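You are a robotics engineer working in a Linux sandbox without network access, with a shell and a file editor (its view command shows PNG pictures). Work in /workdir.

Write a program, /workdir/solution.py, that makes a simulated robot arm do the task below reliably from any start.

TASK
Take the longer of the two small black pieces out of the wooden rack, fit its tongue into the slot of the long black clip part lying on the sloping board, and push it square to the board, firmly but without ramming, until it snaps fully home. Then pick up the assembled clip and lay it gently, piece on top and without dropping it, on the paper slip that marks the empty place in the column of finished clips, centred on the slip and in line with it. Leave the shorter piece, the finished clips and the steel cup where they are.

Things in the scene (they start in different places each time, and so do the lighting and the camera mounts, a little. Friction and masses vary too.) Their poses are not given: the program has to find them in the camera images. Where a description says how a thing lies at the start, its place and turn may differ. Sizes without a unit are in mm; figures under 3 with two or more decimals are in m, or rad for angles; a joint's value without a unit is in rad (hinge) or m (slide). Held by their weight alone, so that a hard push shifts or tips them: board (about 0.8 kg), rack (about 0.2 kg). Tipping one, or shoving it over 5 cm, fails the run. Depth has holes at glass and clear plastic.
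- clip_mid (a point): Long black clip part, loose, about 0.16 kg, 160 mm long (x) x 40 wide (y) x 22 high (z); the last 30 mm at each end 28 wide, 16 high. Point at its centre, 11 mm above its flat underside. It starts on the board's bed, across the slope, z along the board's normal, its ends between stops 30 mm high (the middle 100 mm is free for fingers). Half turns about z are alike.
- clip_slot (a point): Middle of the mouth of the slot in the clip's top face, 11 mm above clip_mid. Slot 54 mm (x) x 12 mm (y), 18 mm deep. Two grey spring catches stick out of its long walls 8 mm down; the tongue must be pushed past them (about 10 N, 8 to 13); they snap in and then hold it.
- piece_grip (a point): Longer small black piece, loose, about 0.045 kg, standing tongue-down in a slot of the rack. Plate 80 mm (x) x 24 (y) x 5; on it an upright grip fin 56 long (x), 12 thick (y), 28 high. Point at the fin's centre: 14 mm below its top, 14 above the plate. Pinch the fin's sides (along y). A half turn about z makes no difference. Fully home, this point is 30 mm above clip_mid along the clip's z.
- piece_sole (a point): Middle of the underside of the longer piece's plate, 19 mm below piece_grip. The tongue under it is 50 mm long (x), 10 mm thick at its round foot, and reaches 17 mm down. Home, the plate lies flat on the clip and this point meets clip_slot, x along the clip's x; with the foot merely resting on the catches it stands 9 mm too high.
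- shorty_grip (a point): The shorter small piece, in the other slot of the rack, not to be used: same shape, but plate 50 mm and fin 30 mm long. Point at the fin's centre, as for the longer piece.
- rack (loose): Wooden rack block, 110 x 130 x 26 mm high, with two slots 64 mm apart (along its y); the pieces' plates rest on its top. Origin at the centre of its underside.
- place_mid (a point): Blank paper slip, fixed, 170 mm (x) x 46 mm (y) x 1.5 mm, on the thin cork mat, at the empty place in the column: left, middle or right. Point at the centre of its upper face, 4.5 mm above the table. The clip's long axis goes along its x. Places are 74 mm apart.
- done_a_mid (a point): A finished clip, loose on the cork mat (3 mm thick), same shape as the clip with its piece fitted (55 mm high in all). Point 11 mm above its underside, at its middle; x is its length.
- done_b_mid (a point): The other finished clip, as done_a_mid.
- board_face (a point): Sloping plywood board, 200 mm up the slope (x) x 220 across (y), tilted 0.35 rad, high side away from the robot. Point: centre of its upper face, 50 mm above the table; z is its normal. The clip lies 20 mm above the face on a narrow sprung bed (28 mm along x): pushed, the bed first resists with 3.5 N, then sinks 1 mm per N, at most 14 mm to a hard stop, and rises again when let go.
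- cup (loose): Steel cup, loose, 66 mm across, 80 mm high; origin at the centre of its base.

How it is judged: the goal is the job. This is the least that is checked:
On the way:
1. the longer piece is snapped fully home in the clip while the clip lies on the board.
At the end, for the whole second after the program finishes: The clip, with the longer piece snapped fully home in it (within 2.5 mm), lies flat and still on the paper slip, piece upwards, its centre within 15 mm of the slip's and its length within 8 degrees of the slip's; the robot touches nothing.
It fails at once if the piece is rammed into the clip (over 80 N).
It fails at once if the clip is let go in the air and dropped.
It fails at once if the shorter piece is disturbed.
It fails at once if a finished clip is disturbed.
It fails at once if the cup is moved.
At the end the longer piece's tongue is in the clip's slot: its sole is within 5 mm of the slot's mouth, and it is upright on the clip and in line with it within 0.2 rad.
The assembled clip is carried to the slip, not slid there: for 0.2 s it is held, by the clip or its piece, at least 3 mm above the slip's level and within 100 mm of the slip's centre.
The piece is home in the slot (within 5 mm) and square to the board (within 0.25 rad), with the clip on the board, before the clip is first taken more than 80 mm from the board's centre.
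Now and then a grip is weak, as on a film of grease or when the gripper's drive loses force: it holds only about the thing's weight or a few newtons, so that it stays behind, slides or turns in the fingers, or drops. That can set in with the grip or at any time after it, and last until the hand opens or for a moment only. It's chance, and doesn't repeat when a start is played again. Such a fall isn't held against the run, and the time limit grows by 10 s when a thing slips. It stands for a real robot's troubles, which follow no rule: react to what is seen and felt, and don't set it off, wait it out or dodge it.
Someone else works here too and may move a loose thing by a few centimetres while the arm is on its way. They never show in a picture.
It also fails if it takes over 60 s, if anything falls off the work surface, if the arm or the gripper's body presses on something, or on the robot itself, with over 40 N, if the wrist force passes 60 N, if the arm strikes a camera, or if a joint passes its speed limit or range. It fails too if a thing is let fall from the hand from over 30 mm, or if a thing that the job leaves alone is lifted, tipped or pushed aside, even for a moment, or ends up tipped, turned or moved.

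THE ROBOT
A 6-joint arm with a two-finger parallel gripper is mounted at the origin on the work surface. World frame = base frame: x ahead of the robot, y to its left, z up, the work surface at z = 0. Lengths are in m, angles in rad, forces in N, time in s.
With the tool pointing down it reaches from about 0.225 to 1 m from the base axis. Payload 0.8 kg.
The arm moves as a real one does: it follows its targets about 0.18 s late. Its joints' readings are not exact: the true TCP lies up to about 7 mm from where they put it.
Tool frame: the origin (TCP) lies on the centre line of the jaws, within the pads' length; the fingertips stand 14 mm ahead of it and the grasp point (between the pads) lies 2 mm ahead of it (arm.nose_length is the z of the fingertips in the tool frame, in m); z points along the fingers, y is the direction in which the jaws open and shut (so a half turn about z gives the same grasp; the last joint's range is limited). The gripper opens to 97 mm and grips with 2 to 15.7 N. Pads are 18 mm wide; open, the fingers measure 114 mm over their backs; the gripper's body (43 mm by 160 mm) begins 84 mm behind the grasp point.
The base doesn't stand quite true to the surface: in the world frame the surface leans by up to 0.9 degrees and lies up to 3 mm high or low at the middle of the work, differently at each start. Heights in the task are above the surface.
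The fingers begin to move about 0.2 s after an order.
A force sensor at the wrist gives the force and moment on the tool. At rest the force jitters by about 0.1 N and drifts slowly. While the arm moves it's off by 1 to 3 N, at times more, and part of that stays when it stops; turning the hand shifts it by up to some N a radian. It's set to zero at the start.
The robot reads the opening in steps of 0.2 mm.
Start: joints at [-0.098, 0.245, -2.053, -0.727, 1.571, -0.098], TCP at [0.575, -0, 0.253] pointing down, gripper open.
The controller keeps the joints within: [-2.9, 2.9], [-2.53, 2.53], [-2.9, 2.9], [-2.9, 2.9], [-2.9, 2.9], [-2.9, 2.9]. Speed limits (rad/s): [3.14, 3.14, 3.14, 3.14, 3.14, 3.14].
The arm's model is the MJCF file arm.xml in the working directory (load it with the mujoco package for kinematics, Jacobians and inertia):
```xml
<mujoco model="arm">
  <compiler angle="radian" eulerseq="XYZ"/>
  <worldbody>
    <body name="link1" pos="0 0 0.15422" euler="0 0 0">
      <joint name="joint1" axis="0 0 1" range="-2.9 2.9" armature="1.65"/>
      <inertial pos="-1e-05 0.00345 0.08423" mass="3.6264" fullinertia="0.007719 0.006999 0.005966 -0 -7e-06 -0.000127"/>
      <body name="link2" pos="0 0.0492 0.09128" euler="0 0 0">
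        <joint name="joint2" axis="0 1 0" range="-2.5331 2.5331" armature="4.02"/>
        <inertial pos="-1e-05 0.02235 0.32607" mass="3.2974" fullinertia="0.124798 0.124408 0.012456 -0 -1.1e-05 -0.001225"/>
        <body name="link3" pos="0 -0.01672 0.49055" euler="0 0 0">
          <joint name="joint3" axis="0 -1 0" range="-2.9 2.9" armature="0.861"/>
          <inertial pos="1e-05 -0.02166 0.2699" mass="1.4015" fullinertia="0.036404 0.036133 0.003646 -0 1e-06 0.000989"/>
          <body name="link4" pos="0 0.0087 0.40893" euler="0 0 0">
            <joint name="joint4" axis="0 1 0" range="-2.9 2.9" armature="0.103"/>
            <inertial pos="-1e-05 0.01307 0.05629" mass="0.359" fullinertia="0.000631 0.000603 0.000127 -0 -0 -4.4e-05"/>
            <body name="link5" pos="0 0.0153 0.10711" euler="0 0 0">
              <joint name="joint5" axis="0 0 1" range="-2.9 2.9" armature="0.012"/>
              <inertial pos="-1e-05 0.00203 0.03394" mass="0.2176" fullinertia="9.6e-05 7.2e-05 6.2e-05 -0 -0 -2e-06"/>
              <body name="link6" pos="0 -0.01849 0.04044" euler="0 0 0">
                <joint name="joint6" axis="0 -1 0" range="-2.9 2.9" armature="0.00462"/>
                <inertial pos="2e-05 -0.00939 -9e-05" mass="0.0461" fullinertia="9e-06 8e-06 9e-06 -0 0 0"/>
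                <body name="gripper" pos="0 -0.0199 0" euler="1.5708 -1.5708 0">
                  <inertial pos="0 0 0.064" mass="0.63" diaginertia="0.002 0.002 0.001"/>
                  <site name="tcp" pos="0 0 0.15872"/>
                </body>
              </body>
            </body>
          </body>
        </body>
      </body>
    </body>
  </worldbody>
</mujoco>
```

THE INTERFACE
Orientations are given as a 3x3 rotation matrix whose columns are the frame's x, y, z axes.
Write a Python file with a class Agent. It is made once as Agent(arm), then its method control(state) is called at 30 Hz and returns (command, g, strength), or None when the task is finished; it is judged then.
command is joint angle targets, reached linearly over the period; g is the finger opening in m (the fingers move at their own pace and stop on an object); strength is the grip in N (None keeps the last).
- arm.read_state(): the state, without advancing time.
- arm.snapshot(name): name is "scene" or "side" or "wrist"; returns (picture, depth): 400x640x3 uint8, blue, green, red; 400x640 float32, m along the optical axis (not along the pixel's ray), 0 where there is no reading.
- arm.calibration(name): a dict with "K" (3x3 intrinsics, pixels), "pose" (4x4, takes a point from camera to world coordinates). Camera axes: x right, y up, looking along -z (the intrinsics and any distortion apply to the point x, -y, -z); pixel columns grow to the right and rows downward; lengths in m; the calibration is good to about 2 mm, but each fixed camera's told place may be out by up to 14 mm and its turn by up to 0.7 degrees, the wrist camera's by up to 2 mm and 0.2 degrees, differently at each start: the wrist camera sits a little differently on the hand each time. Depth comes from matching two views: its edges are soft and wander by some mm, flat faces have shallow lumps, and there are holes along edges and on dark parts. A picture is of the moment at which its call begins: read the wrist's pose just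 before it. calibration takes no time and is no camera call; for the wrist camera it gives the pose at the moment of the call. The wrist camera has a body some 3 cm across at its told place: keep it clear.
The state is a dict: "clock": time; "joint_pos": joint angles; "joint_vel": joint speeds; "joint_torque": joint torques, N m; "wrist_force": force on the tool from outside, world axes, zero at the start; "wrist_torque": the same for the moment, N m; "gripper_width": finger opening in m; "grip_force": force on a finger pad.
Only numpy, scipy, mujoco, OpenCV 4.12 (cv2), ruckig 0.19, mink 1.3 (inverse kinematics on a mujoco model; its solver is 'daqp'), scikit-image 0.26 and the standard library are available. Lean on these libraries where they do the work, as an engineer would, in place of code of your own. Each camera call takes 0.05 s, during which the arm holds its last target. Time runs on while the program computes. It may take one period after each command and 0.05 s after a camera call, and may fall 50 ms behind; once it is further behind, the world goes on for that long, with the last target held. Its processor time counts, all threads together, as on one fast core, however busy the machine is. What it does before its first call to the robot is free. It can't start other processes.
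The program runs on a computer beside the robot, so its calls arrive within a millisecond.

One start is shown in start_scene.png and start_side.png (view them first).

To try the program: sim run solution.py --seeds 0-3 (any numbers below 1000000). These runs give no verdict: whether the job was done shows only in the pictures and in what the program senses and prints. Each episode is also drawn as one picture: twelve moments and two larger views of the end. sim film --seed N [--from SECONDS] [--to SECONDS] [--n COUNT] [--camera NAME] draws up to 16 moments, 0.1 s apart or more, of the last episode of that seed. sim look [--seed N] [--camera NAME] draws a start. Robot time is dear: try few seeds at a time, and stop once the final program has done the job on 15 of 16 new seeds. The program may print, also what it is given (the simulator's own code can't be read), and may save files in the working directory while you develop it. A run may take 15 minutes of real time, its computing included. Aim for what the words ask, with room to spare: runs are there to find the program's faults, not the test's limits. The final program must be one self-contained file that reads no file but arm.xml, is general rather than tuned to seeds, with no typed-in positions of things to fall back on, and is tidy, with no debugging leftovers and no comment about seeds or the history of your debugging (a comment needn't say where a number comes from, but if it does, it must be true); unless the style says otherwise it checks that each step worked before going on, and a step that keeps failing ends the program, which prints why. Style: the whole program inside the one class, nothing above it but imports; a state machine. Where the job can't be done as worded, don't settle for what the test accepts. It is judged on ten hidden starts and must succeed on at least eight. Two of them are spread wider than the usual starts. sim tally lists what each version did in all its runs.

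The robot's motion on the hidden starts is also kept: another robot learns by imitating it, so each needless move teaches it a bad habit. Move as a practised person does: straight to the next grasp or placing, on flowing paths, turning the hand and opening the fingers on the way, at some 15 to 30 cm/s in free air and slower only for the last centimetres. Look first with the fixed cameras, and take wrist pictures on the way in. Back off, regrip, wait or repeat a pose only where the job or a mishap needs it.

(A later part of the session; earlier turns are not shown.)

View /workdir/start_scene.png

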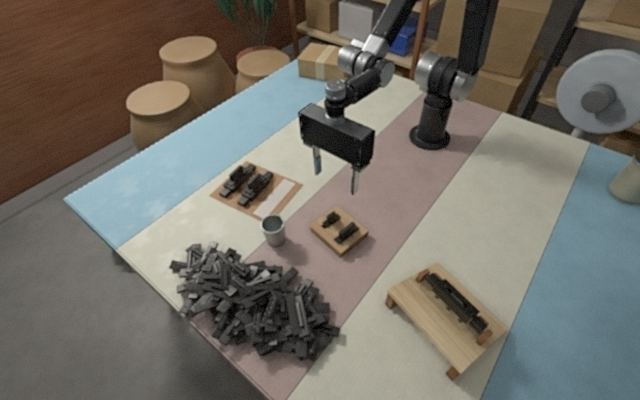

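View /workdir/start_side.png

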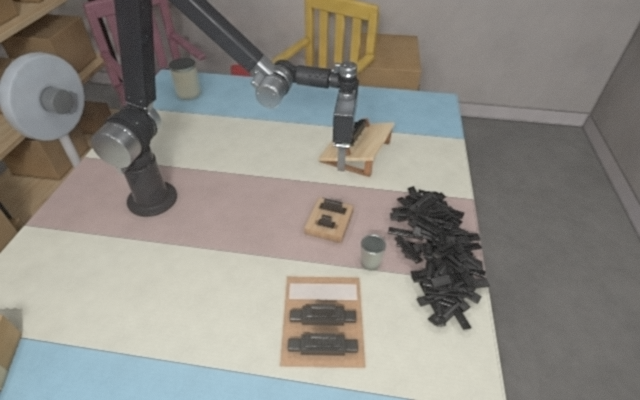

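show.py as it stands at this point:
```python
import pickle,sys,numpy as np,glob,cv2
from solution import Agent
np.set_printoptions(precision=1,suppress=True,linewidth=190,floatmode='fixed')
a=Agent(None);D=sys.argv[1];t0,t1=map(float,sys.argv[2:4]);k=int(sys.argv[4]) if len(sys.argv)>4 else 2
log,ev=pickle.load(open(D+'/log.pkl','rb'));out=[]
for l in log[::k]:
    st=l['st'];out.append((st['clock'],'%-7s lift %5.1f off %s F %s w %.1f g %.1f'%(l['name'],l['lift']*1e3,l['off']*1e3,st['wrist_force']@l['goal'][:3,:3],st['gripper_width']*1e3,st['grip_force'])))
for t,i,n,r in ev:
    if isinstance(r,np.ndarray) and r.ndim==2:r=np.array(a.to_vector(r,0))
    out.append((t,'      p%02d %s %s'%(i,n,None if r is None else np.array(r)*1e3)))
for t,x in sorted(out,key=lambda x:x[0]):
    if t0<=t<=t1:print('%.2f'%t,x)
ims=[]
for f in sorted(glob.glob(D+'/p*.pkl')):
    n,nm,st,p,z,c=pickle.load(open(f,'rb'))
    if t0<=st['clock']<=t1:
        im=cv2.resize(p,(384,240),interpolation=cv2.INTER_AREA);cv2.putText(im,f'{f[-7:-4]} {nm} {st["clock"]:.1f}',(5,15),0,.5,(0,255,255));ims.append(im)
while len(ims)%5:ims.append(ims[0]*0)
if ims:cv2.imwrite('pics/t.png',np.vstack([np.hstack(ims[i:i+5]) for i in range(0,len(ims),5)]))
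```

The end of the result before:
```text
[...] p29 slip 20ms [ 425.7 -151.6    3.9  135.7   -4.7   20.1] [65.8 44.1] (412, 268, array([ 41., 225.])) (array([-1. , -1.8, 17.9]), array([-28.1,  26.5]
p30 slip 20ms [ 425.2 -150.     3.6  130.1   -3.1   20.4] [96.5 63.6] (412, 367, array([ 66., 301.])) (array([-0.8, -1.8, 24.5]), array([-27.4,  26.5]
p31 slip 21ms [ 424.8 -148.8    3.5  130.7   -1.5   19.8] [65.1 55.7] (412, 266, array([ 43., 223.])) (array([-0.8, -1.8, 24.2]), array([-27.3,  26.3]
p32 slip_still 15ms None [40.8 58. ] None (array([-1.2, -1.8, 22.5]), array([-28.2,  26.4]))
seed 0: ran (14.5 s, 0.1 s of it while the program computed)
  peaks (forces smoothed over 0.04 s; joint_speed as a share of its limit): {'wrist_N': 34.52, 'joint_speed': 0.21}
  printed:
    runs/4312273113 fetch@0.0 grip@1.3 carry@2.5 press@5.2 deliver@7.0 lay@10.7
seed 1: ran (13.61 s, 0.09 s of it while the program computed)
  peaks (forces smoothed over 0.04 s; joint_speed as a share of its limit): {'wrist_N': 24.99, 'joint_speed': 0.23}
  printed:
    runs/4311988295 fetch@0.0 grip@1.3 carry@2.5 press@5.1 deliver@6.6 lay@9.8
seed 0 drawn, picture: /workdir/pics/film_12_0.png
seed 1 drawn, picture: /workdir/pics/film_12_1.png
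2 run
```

```bash
cd /workdir; python show.py runs/4312273113 0 20 2 | grep -v 'fin_in_hand'
```

View /workdir/pics/t.png

```text
0.00 fetch   lift 206.3 off [-63.3 101.7 205.7] F [0.0 0.0 0.0] w 96.5 g 0.0
0.00       p02 track_piece [655.0 -84.6  40.9 203.8  10.0  10.0]
0.28       p03 track_piece [655.0 -84.6  40.9 203.7   9.9   9.2]
0.37 fetch   lift 197.7 off [-63.2 101.6 205.7] F [-0.0 -0.1 -0.0] w 96.5 g 0.0
0.43 fetch   lift 188.0 off [-63.0 101.5 205.7] F [-0.5  0.4  0.5] w 96.5 g 0.0
0.50 fetch   lift 175.1 off [-61.2  98.5 203.4] F [-0.8  0.9  0.8] w 93.3 g 0.0
0.53       p04 track_piece [655.0 -84.6  41.0 203.1   9.6   9.0]
0.62 fetch   lift 149.6 off [-52.3  84.5 190.8] F [-0.8  0.6 -0.7] w 78.1 g 0.0
0.68 fetch   lift 134.9 off [-45.8  74.4 181.5] F [-2.7  2.2  0.6] w 68.4 g 0.0
0.75 fetch   lift 120.3 off [-36.3  60.0 169.4] F [-3.0 -0.5  1.3] w 58.6 g 0.0
0.78       p05 track_piece [654.8 -84.5  41.8 205.7   9.7  11.8]
0.87 fetch   lift  94.6 off [-20.9  34.0 142.5] F [-0.4 -1.3 -1.3] w 44.4 g 0.0
0.93 fetch   lift  80.0 off [-14.7  23.1 129.2] F [-0.6 -0.5 -1.4] w 42.6 g 0.0
1.00 fetch   lift  66.7 off [ -8.8  13.9 115.0] F [ 0.3 -0.0 -0.8] w 42.1 g 0.0
1.03       p06 track_piece [654.8 -84.4  42.9 206.5   9.2  11.1]
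1.12 fetch   lift  50.7 off [-3.5  5.2 87.4] F [-0.7  0.7 -0.8] w 42.0 g 0.0
1.18 fetch   lift  46.4 off [-2.3  3.4 75.3] F [-0.1 -0.2 -0.1] w 42.0 g 0.0
1.25 fetch   lift  45.1 off [-0.7  2.2 65.3] F [-0.7  0.1 -0.2] w 42.0 g 0.0
1.28       p07 track_piece [655.3 -84.5  43.5 205.0  10.3  11.0]
1.37 grip    lift  44.7 off [ 0.4  1.3 52.6] F [-0.3  1.3 -1.0] w 42.0 g 0.0
1.43 grip    lift  42.4 off [ 0.7  0.9 49.3] F [-0.2  0.0 -0.6] w 42.0 g 0.0
1.50 grip    lift  37.4 off [ 0.9  0.5 47.7] F [-0.0  0.6 -0.2] w 42.0 g 0.0
1.53       p08 track_piece [655.4 -84.5  43.6 205.5  10.7  11.7]
1.62 grip    lift  25.9 off [ 1.3 -0.1 44.4] F [-0.2  0.6  0.3] w 42.0 g 0.0
1.68 grip    lift  19.2 off [ 1.7 -0.5 41.2] F [-0.5  0.4  0.1] w 42.0 g 0.0
1.75 grip    lift  12.5 off [ 2.2 -0.8 35.7] F [ 0.1  0.8 -0.2] w 42.0 g 0.0
1.78       p09 track_piece [655.5 -84.5  43.8 203.7  10.4  12.2]
1.87 grip    lift   2.6 off [ 1.0 -0.4 22.5] F [ 0.1  0.1 -0.4] w 42.0 g 0.0
1.93 grip    lift   0.4 off [ 0.4 -0.2 15.9] F [0.5 0.2 0.2] w 42.0 g 0.0
2.00 grip    lift   0.0 off [ 0.3 -0.2  9.8] F [-0.2  0.2 -0.3] w 42.0 g 0.0
2.07 grip    lift   0.0 off [-0.1 -0.1  4.7] F [-0.4 -0.2 -1.0] w 42.0 g 0.0
2.13 grip    lift   0.0 off [-0.3 -0.0  1.7] F [-0.7  0.5 -0.6] w 42.0 g 0.0
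2.20 grip    lift   0.0 off [-0.2 -0.1  0.5] F [-0.7  0.4 -0.5] w 42.0 g 0.0
2.27 grip    lift   0.0 off [-0.0 -0.1  0.4] F [-0.6  0.5 -0.2] w 42.0 g 0.0
2.33 grip    lift   0.0 off [ 0.1 -0.2  0.4] F [-0.4  0.7 -0.3] w 37.0 g 0.0
2.40 grip    lift   0.0 off [ 0.1 -0.3  0.5] F [-0.6  0.5 -0.5] w 28.4 g 0.0
2.47 grip    lift   0.0 off [ 0.2 -0.2  0.5] F [-0.5  0.5 -0.4] w 18.7 g 0.0
2.53 carry   lift   0.6 off [ 0.2 -0.3  0.5] F [-1.1  0.3 -0.0] w 11.9 g 15.7
2.65 carry   lift   3.4 off [ 0.2 -0.2  0.5] F [-0.4  0.3 -0.3] w 11.9 g 15.7
2.72 carry   lift   9.6 off [ 0.2 -0.3  0.5] F [-0.4  0.5 -0.3] w 11.9 g 15.7
2.78 carry   lift  19.4 off [ 0.1 -0.3  0.5] F [0.2 0.2 0.3] w 11.9 g 15.7
2.85 carry   lift  32.3 off [-1.0  0.3  0.7] F [-0.2 -0.5 -0.8] w 11.9 g 15.7
2.92 carry   lift  46.7 off [-2.1  0.8  5.1] F [ 0.7  0.1 -1.8] w 11.9 g 15.7
2.98 carry   lift  61.0 off [-251.8 -285.4 -152.7] F [-0.8  0.3 -0.7] w 11.9 g 15.7
3.05 carry   lift  73.3 off [-251.9 -288.9 -141.1] F [-0.8 -0.3  0.2] w 11.9 g 15.7
3.12 carry   lift  82.2 off [-252.2 -292.3 -128.6] F [ 0.4  0.5 -1.3] w 11.9 g 15.7
3.18 carry   lift  87.6 off [-252.2 -296.7 -115.2] F [-0.5  0.9 -1.2] w 11.9 g 15.7
3.25 carry   lift  89.7 off [-252.0 -302.0 -100.9] F [-0.6 -1.0  0.2] w 11.9 g 15.7
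3.32 carry   lift  90.0 off [-250.0 -301.3  -88.0] F [-1.6 -2.1 -0.6] w 11.9 g 15.7
3.38 carry   lift  90.0 off [-245.8 -294.6  -77.5] F [-0.9  0.4 -0.8] w 11.9 g 15.7
3.45 carry   lift  90.0 off [-238.8 -285.3  -68.5] F [-0.8  0.4  1.3] w 11.9 g 15.7
3.52 carry   lift  90.0 off [-229.7 -273.9  -60.7] F [ 0.7  0.5 -1.5] w 11.9 g 15.7
3.58 carry   lift  90.0 off [-219.2 -261.5  -53.4] F [-0.5  0.7 -0.5] w 11.9 g 15.7
3.65 carry   lift  90.0 off [-208.1 -248.7  -46.3] F [-0.9  1.8 -1.0] w 11.9 g 15.7
3.72 carry   lift  90.0 off [-196.5 -235.6  -39.1] F [-1.3  1.0 -0.5] w 11.9 g 15.7
3.78 carry   lift  90.0 off [-184.9 -222.4  -32.1] F [-0.7 -0.1  0.7] w 11.9 g 15.7
3.85 carry   lift  90.0 off [-173.2 -209.2  -25.0] F [-0.1 -0.6 -0.5] w 11.9 g 15.7
3.92 carry   lift  90.0 off [-161.5 -196.0  -18.0] F [ 0.1  0.9 -1.8] w 11.9 g 15.7
3.98 carry   lift  90.0 off [-149.8 -182.8  -10.9] F [-0.7  1.8  1.1] w 11.9 g 15.7
4.05 carry   lift  90.0 off [-138.1 -169.6   -3.9] F [-0.3  0.5 -0.2] w 11.9 g 15.7
4.05       p11 track_clip None
4.17 carry   lift  90.0 off [-119.0 -147.7    7.6] F [-2.6  0.0 -0.9] w 11.9 g 15.7
4.23 carry   lift  90.0 off [-107.9 -135.4   14.1] F [-2.2 -0.1 -0.0] w 11.9 g 15.7
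4.30 carry   lift  90.0 off [ -94.6 -121.2   20.6] F [-0.8  0.1 -0.3] w 11.9 g 15.7
4.30       p12 track_clip [ 490.8  278.3   80.3 1128.8 -156.8 -297.7]
4.42 carry   lift  90.0 off [-73.8 -99.2  32.7] F [-1.1  2.2  0.0] w 11.9 g 15.7
4.48 carry   lift  90.0 off [-62.1 -86.8  39.3] F [-0.0  1.7 -1.4] w 11.9 g 15.7
4.55 carry   lift  88.4 off [-46.0 -73.4  47.4] F [ 1.4  1.1 -2.2] w 11.9 g 15.7
4.55       p13 track_clip [ 492.1  277.3   80.1 1086.8 -158.8 -298.9]
4.67 carry   lift  84.0 off [-27.0 -49.6  60.3] F [-1.9  0.5 -1.6] w 11.9 g 15.7
4.73 carry   lift  77.0 off [-18.5 -37.2  66.2] F [-0.9 -0.2  0.5] w 11.9 g 15.7
4.80 carry   lift  63.0 off [-11.0 -23.2  70.9] F [-1.4  2.4 -1.1] w 11.9 g 15.7
4.80       p14 track_clip [ 493.2  275.8   80.2 1090.3 -160.1 -299.3]
4.92 carry   lift  55.0 off [ -3.0 -10.8  73.7] F [-0.6  1.2  0.1] w 11.9 g 15.7
4.98 carry   lift  47.0 off [-0.5 -7.1 70.0] F [-0.7  0.3  0.3] w 11.9 g 15.7
5.05 carry   lift  33.3 off [-0.1 -3.3 62.8] F [-1.1  1.3 -0.9] w 11.9 g 15.7
5.05       p15 track_clip [ 494.3  275.6   80.8 1100.3 -160.7 -299.3]
5.17 press   lift  27.4 off [ 0.1 -0.5 50.2] F [-2.8  1.7 -1.5] w 11.9 g 15.7
5.23 press   lift  24.7 off [ 0.9  0.5 43.9] F [-1.5  0.5 -0.8] w 11.9 g 15.7
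5.30 press   lift  24.9 off [ 1.2  1.4 37.1] F [-0.8  0.8 -1.5] w 11.9 g 15.7
5.37 press   lift  26.4 off [ 1.0  1.7 31.4] F [-1.0  1.5 -0.6] w 11.9 g 15.7
5.43 press   lift  27.3 off [ 0.7  1.6 28.0] F [-1.2  1.2 -1.1] w 11.9 g 15.7
5.50 press   lift  26.3 off [ 0.5  1.3 27.0] F [-1.3  1.3 -0.8] w 11.9 g 15.7
5.57 press   lift  24.3 off [ 0.4  0.9 27.1] F [-1.3  1.2 -0.6] w 11.9 g 15.7
5.63 press   lift  22.3 off [ 0.4  0.4 27.2] F [-1.1  1.7 -0.4] w 11.9 g 15.7
5.70 press   lift  20.3 off [ 0.4  0.0 26.6] F [-1.3  1.0 -0.4] w 11.9 g 15.7
5.77 press   lift  18.3 off [ 0.3 -0.1 25.0] F [-1.0  0.8 -0.6] w 11.9 g 15.7
5.83 press   lift  16.3 off [ 0.1 -0.1 22.9] F [-1.0  1.1 -0.9] w 11.9 g 15.7
5.90 press   lift  14.3 off [-0.0 -0.0 20.7] F [-1.6  0.7 -0.3] w 11.9 g 15.7
5.97 press   lift  12.3 off [-0.2  0.1 18.5] F [-0.8  0.3 -0.2] w 11.9 g 15.7
6.03 press   lift  10.3 off [-0.4  0.1 16.3] F [-0.7  1.2 -0.5] w 11.9 g 15.7
6.10 press   lift   8.3 off [-0.5  0.2 14.3] F [-0.3  1.4 -0.6] w 11.9 g 15.7
6.17 press   lift   6.3 off [-0.6  0.2 12.3] F [-1.0  1.3 -0.3] w 11.9 g 15.7
6.23 press   lift   4.3 off [-0.6  0.0 10.4] F [-1.9  0.2  1.7] w 11.9 g 15.7
6.30 press   lift   2.3 off [-0.6 -0.0  8.6] F [-1.7  1.0  3.0] w 11.9 g 15.7
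6.37 press   lift   0.3 off [-0.6  0.0  6.8] F [-1.3  0.9  4.6] w 11.9 g 15.7
6.43 press   lift  -1.7 off [-0.6  0.1  5.0] F [-1.4  0.8  6.1] w 11.9 g 15.7
6.50 press   lift  -3.7 off [-0.6  0.1  3.2] F [-1.7  1.0  7.9] w 11.9 g 15.7
6.57 press   lift  -5.7 off [-0.6  0.1  1.4] F [-1.9  0.8  9.0] w 11.9 g 15.7
6.63 press   lift  -7.7 off [-0.6  0.2 -0.3] F [-1.1  0.5 10.3] w 11.9 g 15.7
6.70 press   lift  -9.7 off [-0.6  0.2 -2.1] F [-0.6 -0.4 10.8] w 11.9 g 15.7
6.77 press   lift -11.7 off [-0.9  0.3 -4.4] F [-0.7  0.7  6.2] w 11.9 g 15.7
6.83 press   lift -13.7 off [-0.9  0.3 -6.5] F [-0.9  0.0  8.5] w 11.9 g 15.7
6.90 press   lift -15.7 off [-0.8  0.3 -8.4] F [-1.6  0.7 11.6] w 11.9 g 15.7
6.97 press   lift -17.7 off [ -0.8   0.3 -10.2] F [-2.4  1.0 12.6] w 11.9 g 15.7
7.03 deliver lift -20.6 off [ -0.8   0.3 -12.0] F [-3.3  0.8 13.9] w 11.9 g 15.7
7.03       p16 seat_gap -0.1293146762553002
7.15 deliver lift -19.8 off [  0.0  -0.5 -13.4] F [-8.2  2.3 31.8] w 11.9 g 15.7
7.22 deliver lift -15.6 off [  0.7  -1.2 -13.9] F [-8.3  1.7 33.4] w 11.9 g 15.7
7.28 deliver lift  -7.8 off [  1.1  -1.6 -14.2] F [-8.7  0.9 32.5] w 11.9 g 15.7
7.35 deliver lift   3.5 off [  1.0  -1.5 -14.2] F [-7.8  0.2 31.8] w 11.9 g 15.7
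7.42 deliver lift  17.3 off [  0.6  -1.5 -13.1] F [ 2.7 -3.0 13.2] w 11.9 g 15.7
7.48 deliver lift  31.9 off [ 0.4 -1.7 -8.4] F [ 6.3 -1.1  6.7] w 11.9 g 15.7
7.55 deliver lift  46.6 off [-0.4 -1.5 -0.3] F [ 1.4  0.9 -1.4] w 11.9 g 15.7
7.62 deliver lift  61.1 off [-69.6 665.7  71.6] F [ 0.1 -1.2 -4.1] w 11.9 g 15.7
7.68 deliver lift  74.3 off [-74.3 667.0  83.7] F [-2.6 -1.0 -3.0] w 11.9 g 15.7
7.75 deliver lift  84.5 off [-78.9 668.3  97.0] F [-2.1 -0.5 -2.3] w 11.9 g 15.7
7.82 deliver lift  91.1 off [-83.3 669.0 110.0] F [-1.2  0.3 -3.2] w 11.9 g 15.7
7.88 deliver lift  94.2 off [-86.4 668.2 122.3] F [-1.5  1.0 -1.3] w 11.9 g 15.7
7.95 deliver lift  95.0 off [-89.3 665.4 132.0] F [-2.2  0.3 -1.6] w 11.9 g 15.7
8.02 deliver lift  95.0 off [-91.4 659.3 138.2] F [-1.8 -0.4 -2.6] w 11.9 g 15.7
8.08 deliver lift  95.0 off [-91.8 648.6 141.2] F [-1.5  1.1 -1.7] w 11.9 g 15.7
8.15 deliver lift  95.0 off [-91.3 634.4 141.5] F [-2.6 -1.7 -3.0] w 11.9 g 15.7
8.22 deliver lift  95.0 off [-89.5 619.0 141.2] F [-2.4  0.4 -2.3] w 11.9 g 15.7
8.28 deliver lift  95.0 off [-87.4 602.7 140.3] F [-0.3  0.1 -3.3] w 11.9 g 15.7
8.35 deliver lift  95.0 off [-85.0 586.0 139.2] F [-2.0 -2.3 -2.0] w 11.9 g 15.7
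8.42 deliver lift  95.0 off [-82.6 569.2 138.0] F [-1.8 -0.9 -1.9] w 11.9 g 15.7
8.48 deliver lift  95.0 off [-80.2 552.3 136.8] F [-1.6 -1.0 -1.5] w 11.9 g 15.7
8.55 deliver lift  95.0 off [-77.8 535.4 135.6] F [-0.4 -0.9 -3.1] w 11.9 g 15.7
8.62 deliver lift  95.0 off [-75.3 518.5 134.3] F [-0.2 -2.0 -3.8] w 11.9 g 15.7
8.68 deliver lift  95.0 off [-72.9 501.6 133.1] F [-0.5 -1.3 -3.8] w 11.9 g 15.7
8.75 deliver lift  95.0 off [-70.5 484.7 131.8] F [ 0.6  0.6 -2.1] w 11.9 g 15.7
8.82 deliver lift  95.0 off [-68.1 467.8 130.5] F [-1.0  0.4 -4.2] w 11.9 g 15.7
8.88 deliver lift  95.0 off [-65.7 450.9 129.2] F [-1.3 -0.2 -3.4] w 11.9 g 15.7
8.95 deliver lift  95.0 off [-63.2 434.0 127.9] F [-2.9 -2.2 -3.6] w 11.9 g 15.7
9.02 deliver lift  95.0 off [-60.8 417.1 126.6] F [-1.2 -0.5 -2.0] w 11.9 g 15.7
9.08 deliver lift  95.0 off [-58.3 400.2 125.3] F [-2.1 -1.5 -1.7] w 11.9 g 15.7
9.15 deliver lift  95.0 off [-55.6 383.4 124.5] F [ 0.0  0.2 -2.1] w 11.9 g 15.7
9.22 deliver lift  95.0 off [-52.7 366.5 124.2] F [-0.8 -1.6 -3.7] w 11.9 g 15.7
9.28 deliver lift  95.0 off [-50.9 349.6 123.3] F [ 0.0 -0.5 -2.7] w 11.9 g 15.7
9.35 deliver lift  95.0 off [-50.0 332.7 122.2] F [ 0.2  0.1 -2.6] w 11.9 g 15.7
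9.42 deliver lift  95.0 off [-49.6 316.0 120.3] F [-1.0 -0.3 -1.5] w 11.9 g 15.7
9.48 deliver lift  95.0 off [-47.7 299.4 118.7] F [-1.3 -0.2 -1.6] w 11.9 g 15.7
9.55 deliver lift  95.0 off [-45.2 282.6 117.4] F [-0.1  0.2 -3.4] w 11.9 g 15.7
9.62 deliver lift  95.0 off [-42.6 265.9 116.0] F [ 1.7  0.5 -1.6] w 11.9 g 15.7
9.68 deliver lift  95.0 off [-40.1 249.1 114.6] F [ 0.5 -0.2 -1.9] w 11.9 g 15.7
9.75 deliver lift  95.0 off [-37.6 232.3 113.2] F [-0.3 -0.7 -2.5] w 11.9 g 15.7
9.82 deliver lift  95.0 off [-33.6 220.8 111.7] F [ 0.1  0.3 -3.3] w 11.9 g 15.7
9.82       p17 track_slip [ 413.7 -389.4   -0.6 -195.6   13.3   11.2]
9.93 deliver lift  95.0 off [-29.6 193.1 109.5] F [-1.5  1.0 -3.2] w 11.9 g 15.7
10.00 deliver lift  95.0 off [-27.6 177.4 108.0] F [-1.0  2.1 -3.6] w 11.9 g 15.7
10.07 deliver lift  95.0 off [-24.6 158.5 106.5] F [-0.2  1.4 -3.9] w 11.9 g 15.7
10.07       p18 track_slip [ 413.6 -388.0   -0.6 -196.3   14.8   11.1]
10.18 deliver lift  95.0 off [-20.0 129.5 104.7] F [-0.8  1.6 -2.3] w 11.9 g 15.7
10.25 deliver lift  95.0 off [-18.0 113.7 103.4] F [-2.5  0.8 -2.6] w 11.9 g 15.7
10.32 deliver lift  94.4 off [-14.7  94.9 101.9] F [-0.1 -1.0 -2.5] w 11.9 g 15.7
10.32       p19 track_slip [ 413.6 -386.7   -0.3 -196.0   16.4    9.9]
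10.43 deliver lift  91.6 off [ -9.9  65.9 100.2] F [ 0.6  0.9 -2.1] w 11.9 g 15.7
10.50 deliver lift  85.9 off [-7.8 51.0 98.8] F [ 0.2 -0.5 -1.1] w 11.9 g 15.7
10.57 deliver lift  73.4 off [-5.2 34.5 96.5] F [ 0.4 -1.2 -1.7] w 11.9 g 15.7
10.57       p20 track_slip [ 413.9 -385.7    0.1 -196.8   16.4    9.3]
10.68 lay     lift  67.8 off [-2.1 14.6 89.3] F [ 0.8 -0.7 -0.6] w 11.9 g 15.7
10.75 lay     lift  63.9 off [-1.3  8.2 83.0] F [ 0.0 -1.7 -1.2] w 11.9 g 15.7
10.82 lay     lift  59.8 off [-0.9  4.2 75.8] F [ 0.0 -1.9 -2.3] w 11.9 g 15.7
10.88 lay     lift  53.8 off [-1.0  2.5 69.2] F [ 0.1 -0.4 -2.2] w 11.9 g 15.7
10.95 lay     lift  45.1 off [-0.9  1.7 64.0] F [ 0.9 -0.3 -2.9] w 11.9 g 15.7
11.02 lay     lift  35.2 off [-0.1  0.9 59.3] F [ 0.5 -0.3 -1.9] w 11.9 g 15.7
11.08 lay     lift  25.2 off [ 1.0 -0.1 53.7] F [ 0.0 -0.6 -3.0] w 11.9 g 15.7
11.15 lay     lift  15.8 off [ 2.1 -1.1 46.4] F [-0.7 -0.1 -2.6] w 11.9 g 15.7
11.22 lay     lift   8.7 off [ 3.2 -1.9 37.8] F [-1.0  0.5 -3.6] w 11.9 g 15.7
11.28 lay     lift   5.1 off [ 4.0 -2.5 28.9] F [-0.4 -0.4 -2.2] w 11.9 g 15.7
11.35 lay     lift   4.5 off [ 3.9 -2.4 20.1] F [-0.5 -0.3 -2.4] w 11.9 g 15.7
11.42 lay     lift   5.3 off [ 2.9 -1.7 12.9] F [ 0.3 -1.1 -4.3] w 11.9 g 15.7
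11.48 lay     lift   5.8 off [ 1.8 -0.9  8.3] F [-0.0  0.1 -4.0] w 11.9 g 15.7
11.55 lay     lift   5.1 off [ 1.2 -0.5  6.5] F [-0.0  0.3 -2.8] w 11.9 g 15.7
11.62 lay     lift   4.1 off [ 1.1 -0.5  6.4] F [-0.1  0.1 -2.2] w 11.9 g 15.7
11.68 lay     lift   3.1 off [ 1.1 -0.5  6.5] F [ 0.1  0.1 -2.1] w 11.9 g 15.7
11.75 lay     lift   2.1 off [ 1.0 -0.4  6.1] F [ 0.4 -0.3 -2.1] w 11.9 g 15.7
11.82 lay     lift   1.1 off [ 0.8 -0.3  5.0] F [ 0.0 -0.1 -2.3] w 11.9 g 15.7
11.88 lay     lift   0.1 off [ 0.4 -0.3  3.7] F [ 0.2 -0.3 -2.8] w 11.9 g 15.7
11.95 lay     lift  -0.9 off [ 0.2 -0.3  2.5] F [ 1.1  0.0 -2.7] w 11.9 g 15.7
12.02 lay     lift  -1.9 off [ 0.0 -0.3  1.4] F [-0.4 -0.1 -1.6] w 11.9 g 15.7
12.08 lay     lift  -2.6 off [ 0.4 -0.7  1.1] F [-4.1  3.3  9.2] w 11.9 g 15.7
12.15 lay     lift  -2.2 off [ 0.8 -0.9  1.0] F [-6.0  4.8 14.2] w 11.9 g 15.7
12.22 lay     lift  -1.9 off [ 1.0 -1.1  1.0] F [-8.0  5.9 18.1] w 11.9 g 15.7
12.28 lay     lift  -1.9 off [ 0.8 -1.0  0.4] F [-1.5  0.4 -0.9] w 13.6 g 0.0
12.35 lay     lift  -1.9 off [ 0.6 -0.8 -0.7] F [0.4 0.4 0.2] w 21.0 g 0.0
12.42 lay     lift  -0.9 off [ 0.4 -0.7 -1.4] F [-0.6  0.4 -0.1] w 30.4 g 0.0
12.48 lay     lift   2.7 off [ 0.3 -0.6 -1.6] F [-0.1  0.3 -0.0] w 38.7 g 0.0
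12.55 lay     lift   9.8 off [ 0.1 -0.5 -1.7] F [-0.0  0.5  0.5] w 41.2 g 0.0
12.62 lay     lift  20.2 off [-0.8  0.3 -2.5] F [-0.2  0.4 -0.2] w 41.8 g 0.0
12.68 lay     lift  32.7 off [-1.7  0.9 -0.5] F [-0.2 -0.5 -1.1] w 42.0 g 0.0
12.75 lay     lift  45.3 off [-2.0  1.2  6.3] F [-1.0 -0.4  0.1] w 42.0 g 0.0
12.82 lay     lift  56.3 off [-2.3  1.5 16.3] F [-0.3 -0.6 -0.6] w 42.0 g 0.0
12.88 lay     lift  64.2 off [-3.0  2.1 27.3] F [-0.9  0.3  0.1] w 42.0 g 0.0
12.95 lay     lift  68.5 off [-4.0  2.8 38.1] F [ 0.2 -0.8  0.7] w 42.0 g 0.0
13.02 lay     lift  69.9 off [-4.0  2.9 48.1] F [ 1.0 -1.3 -0.4] w 42.0 g 0.0
13.08 lay     lift  70.0 off [-3.6  2.6 56.2] F [1.1 0.6 0.7] w 42.0 g 0.0
```

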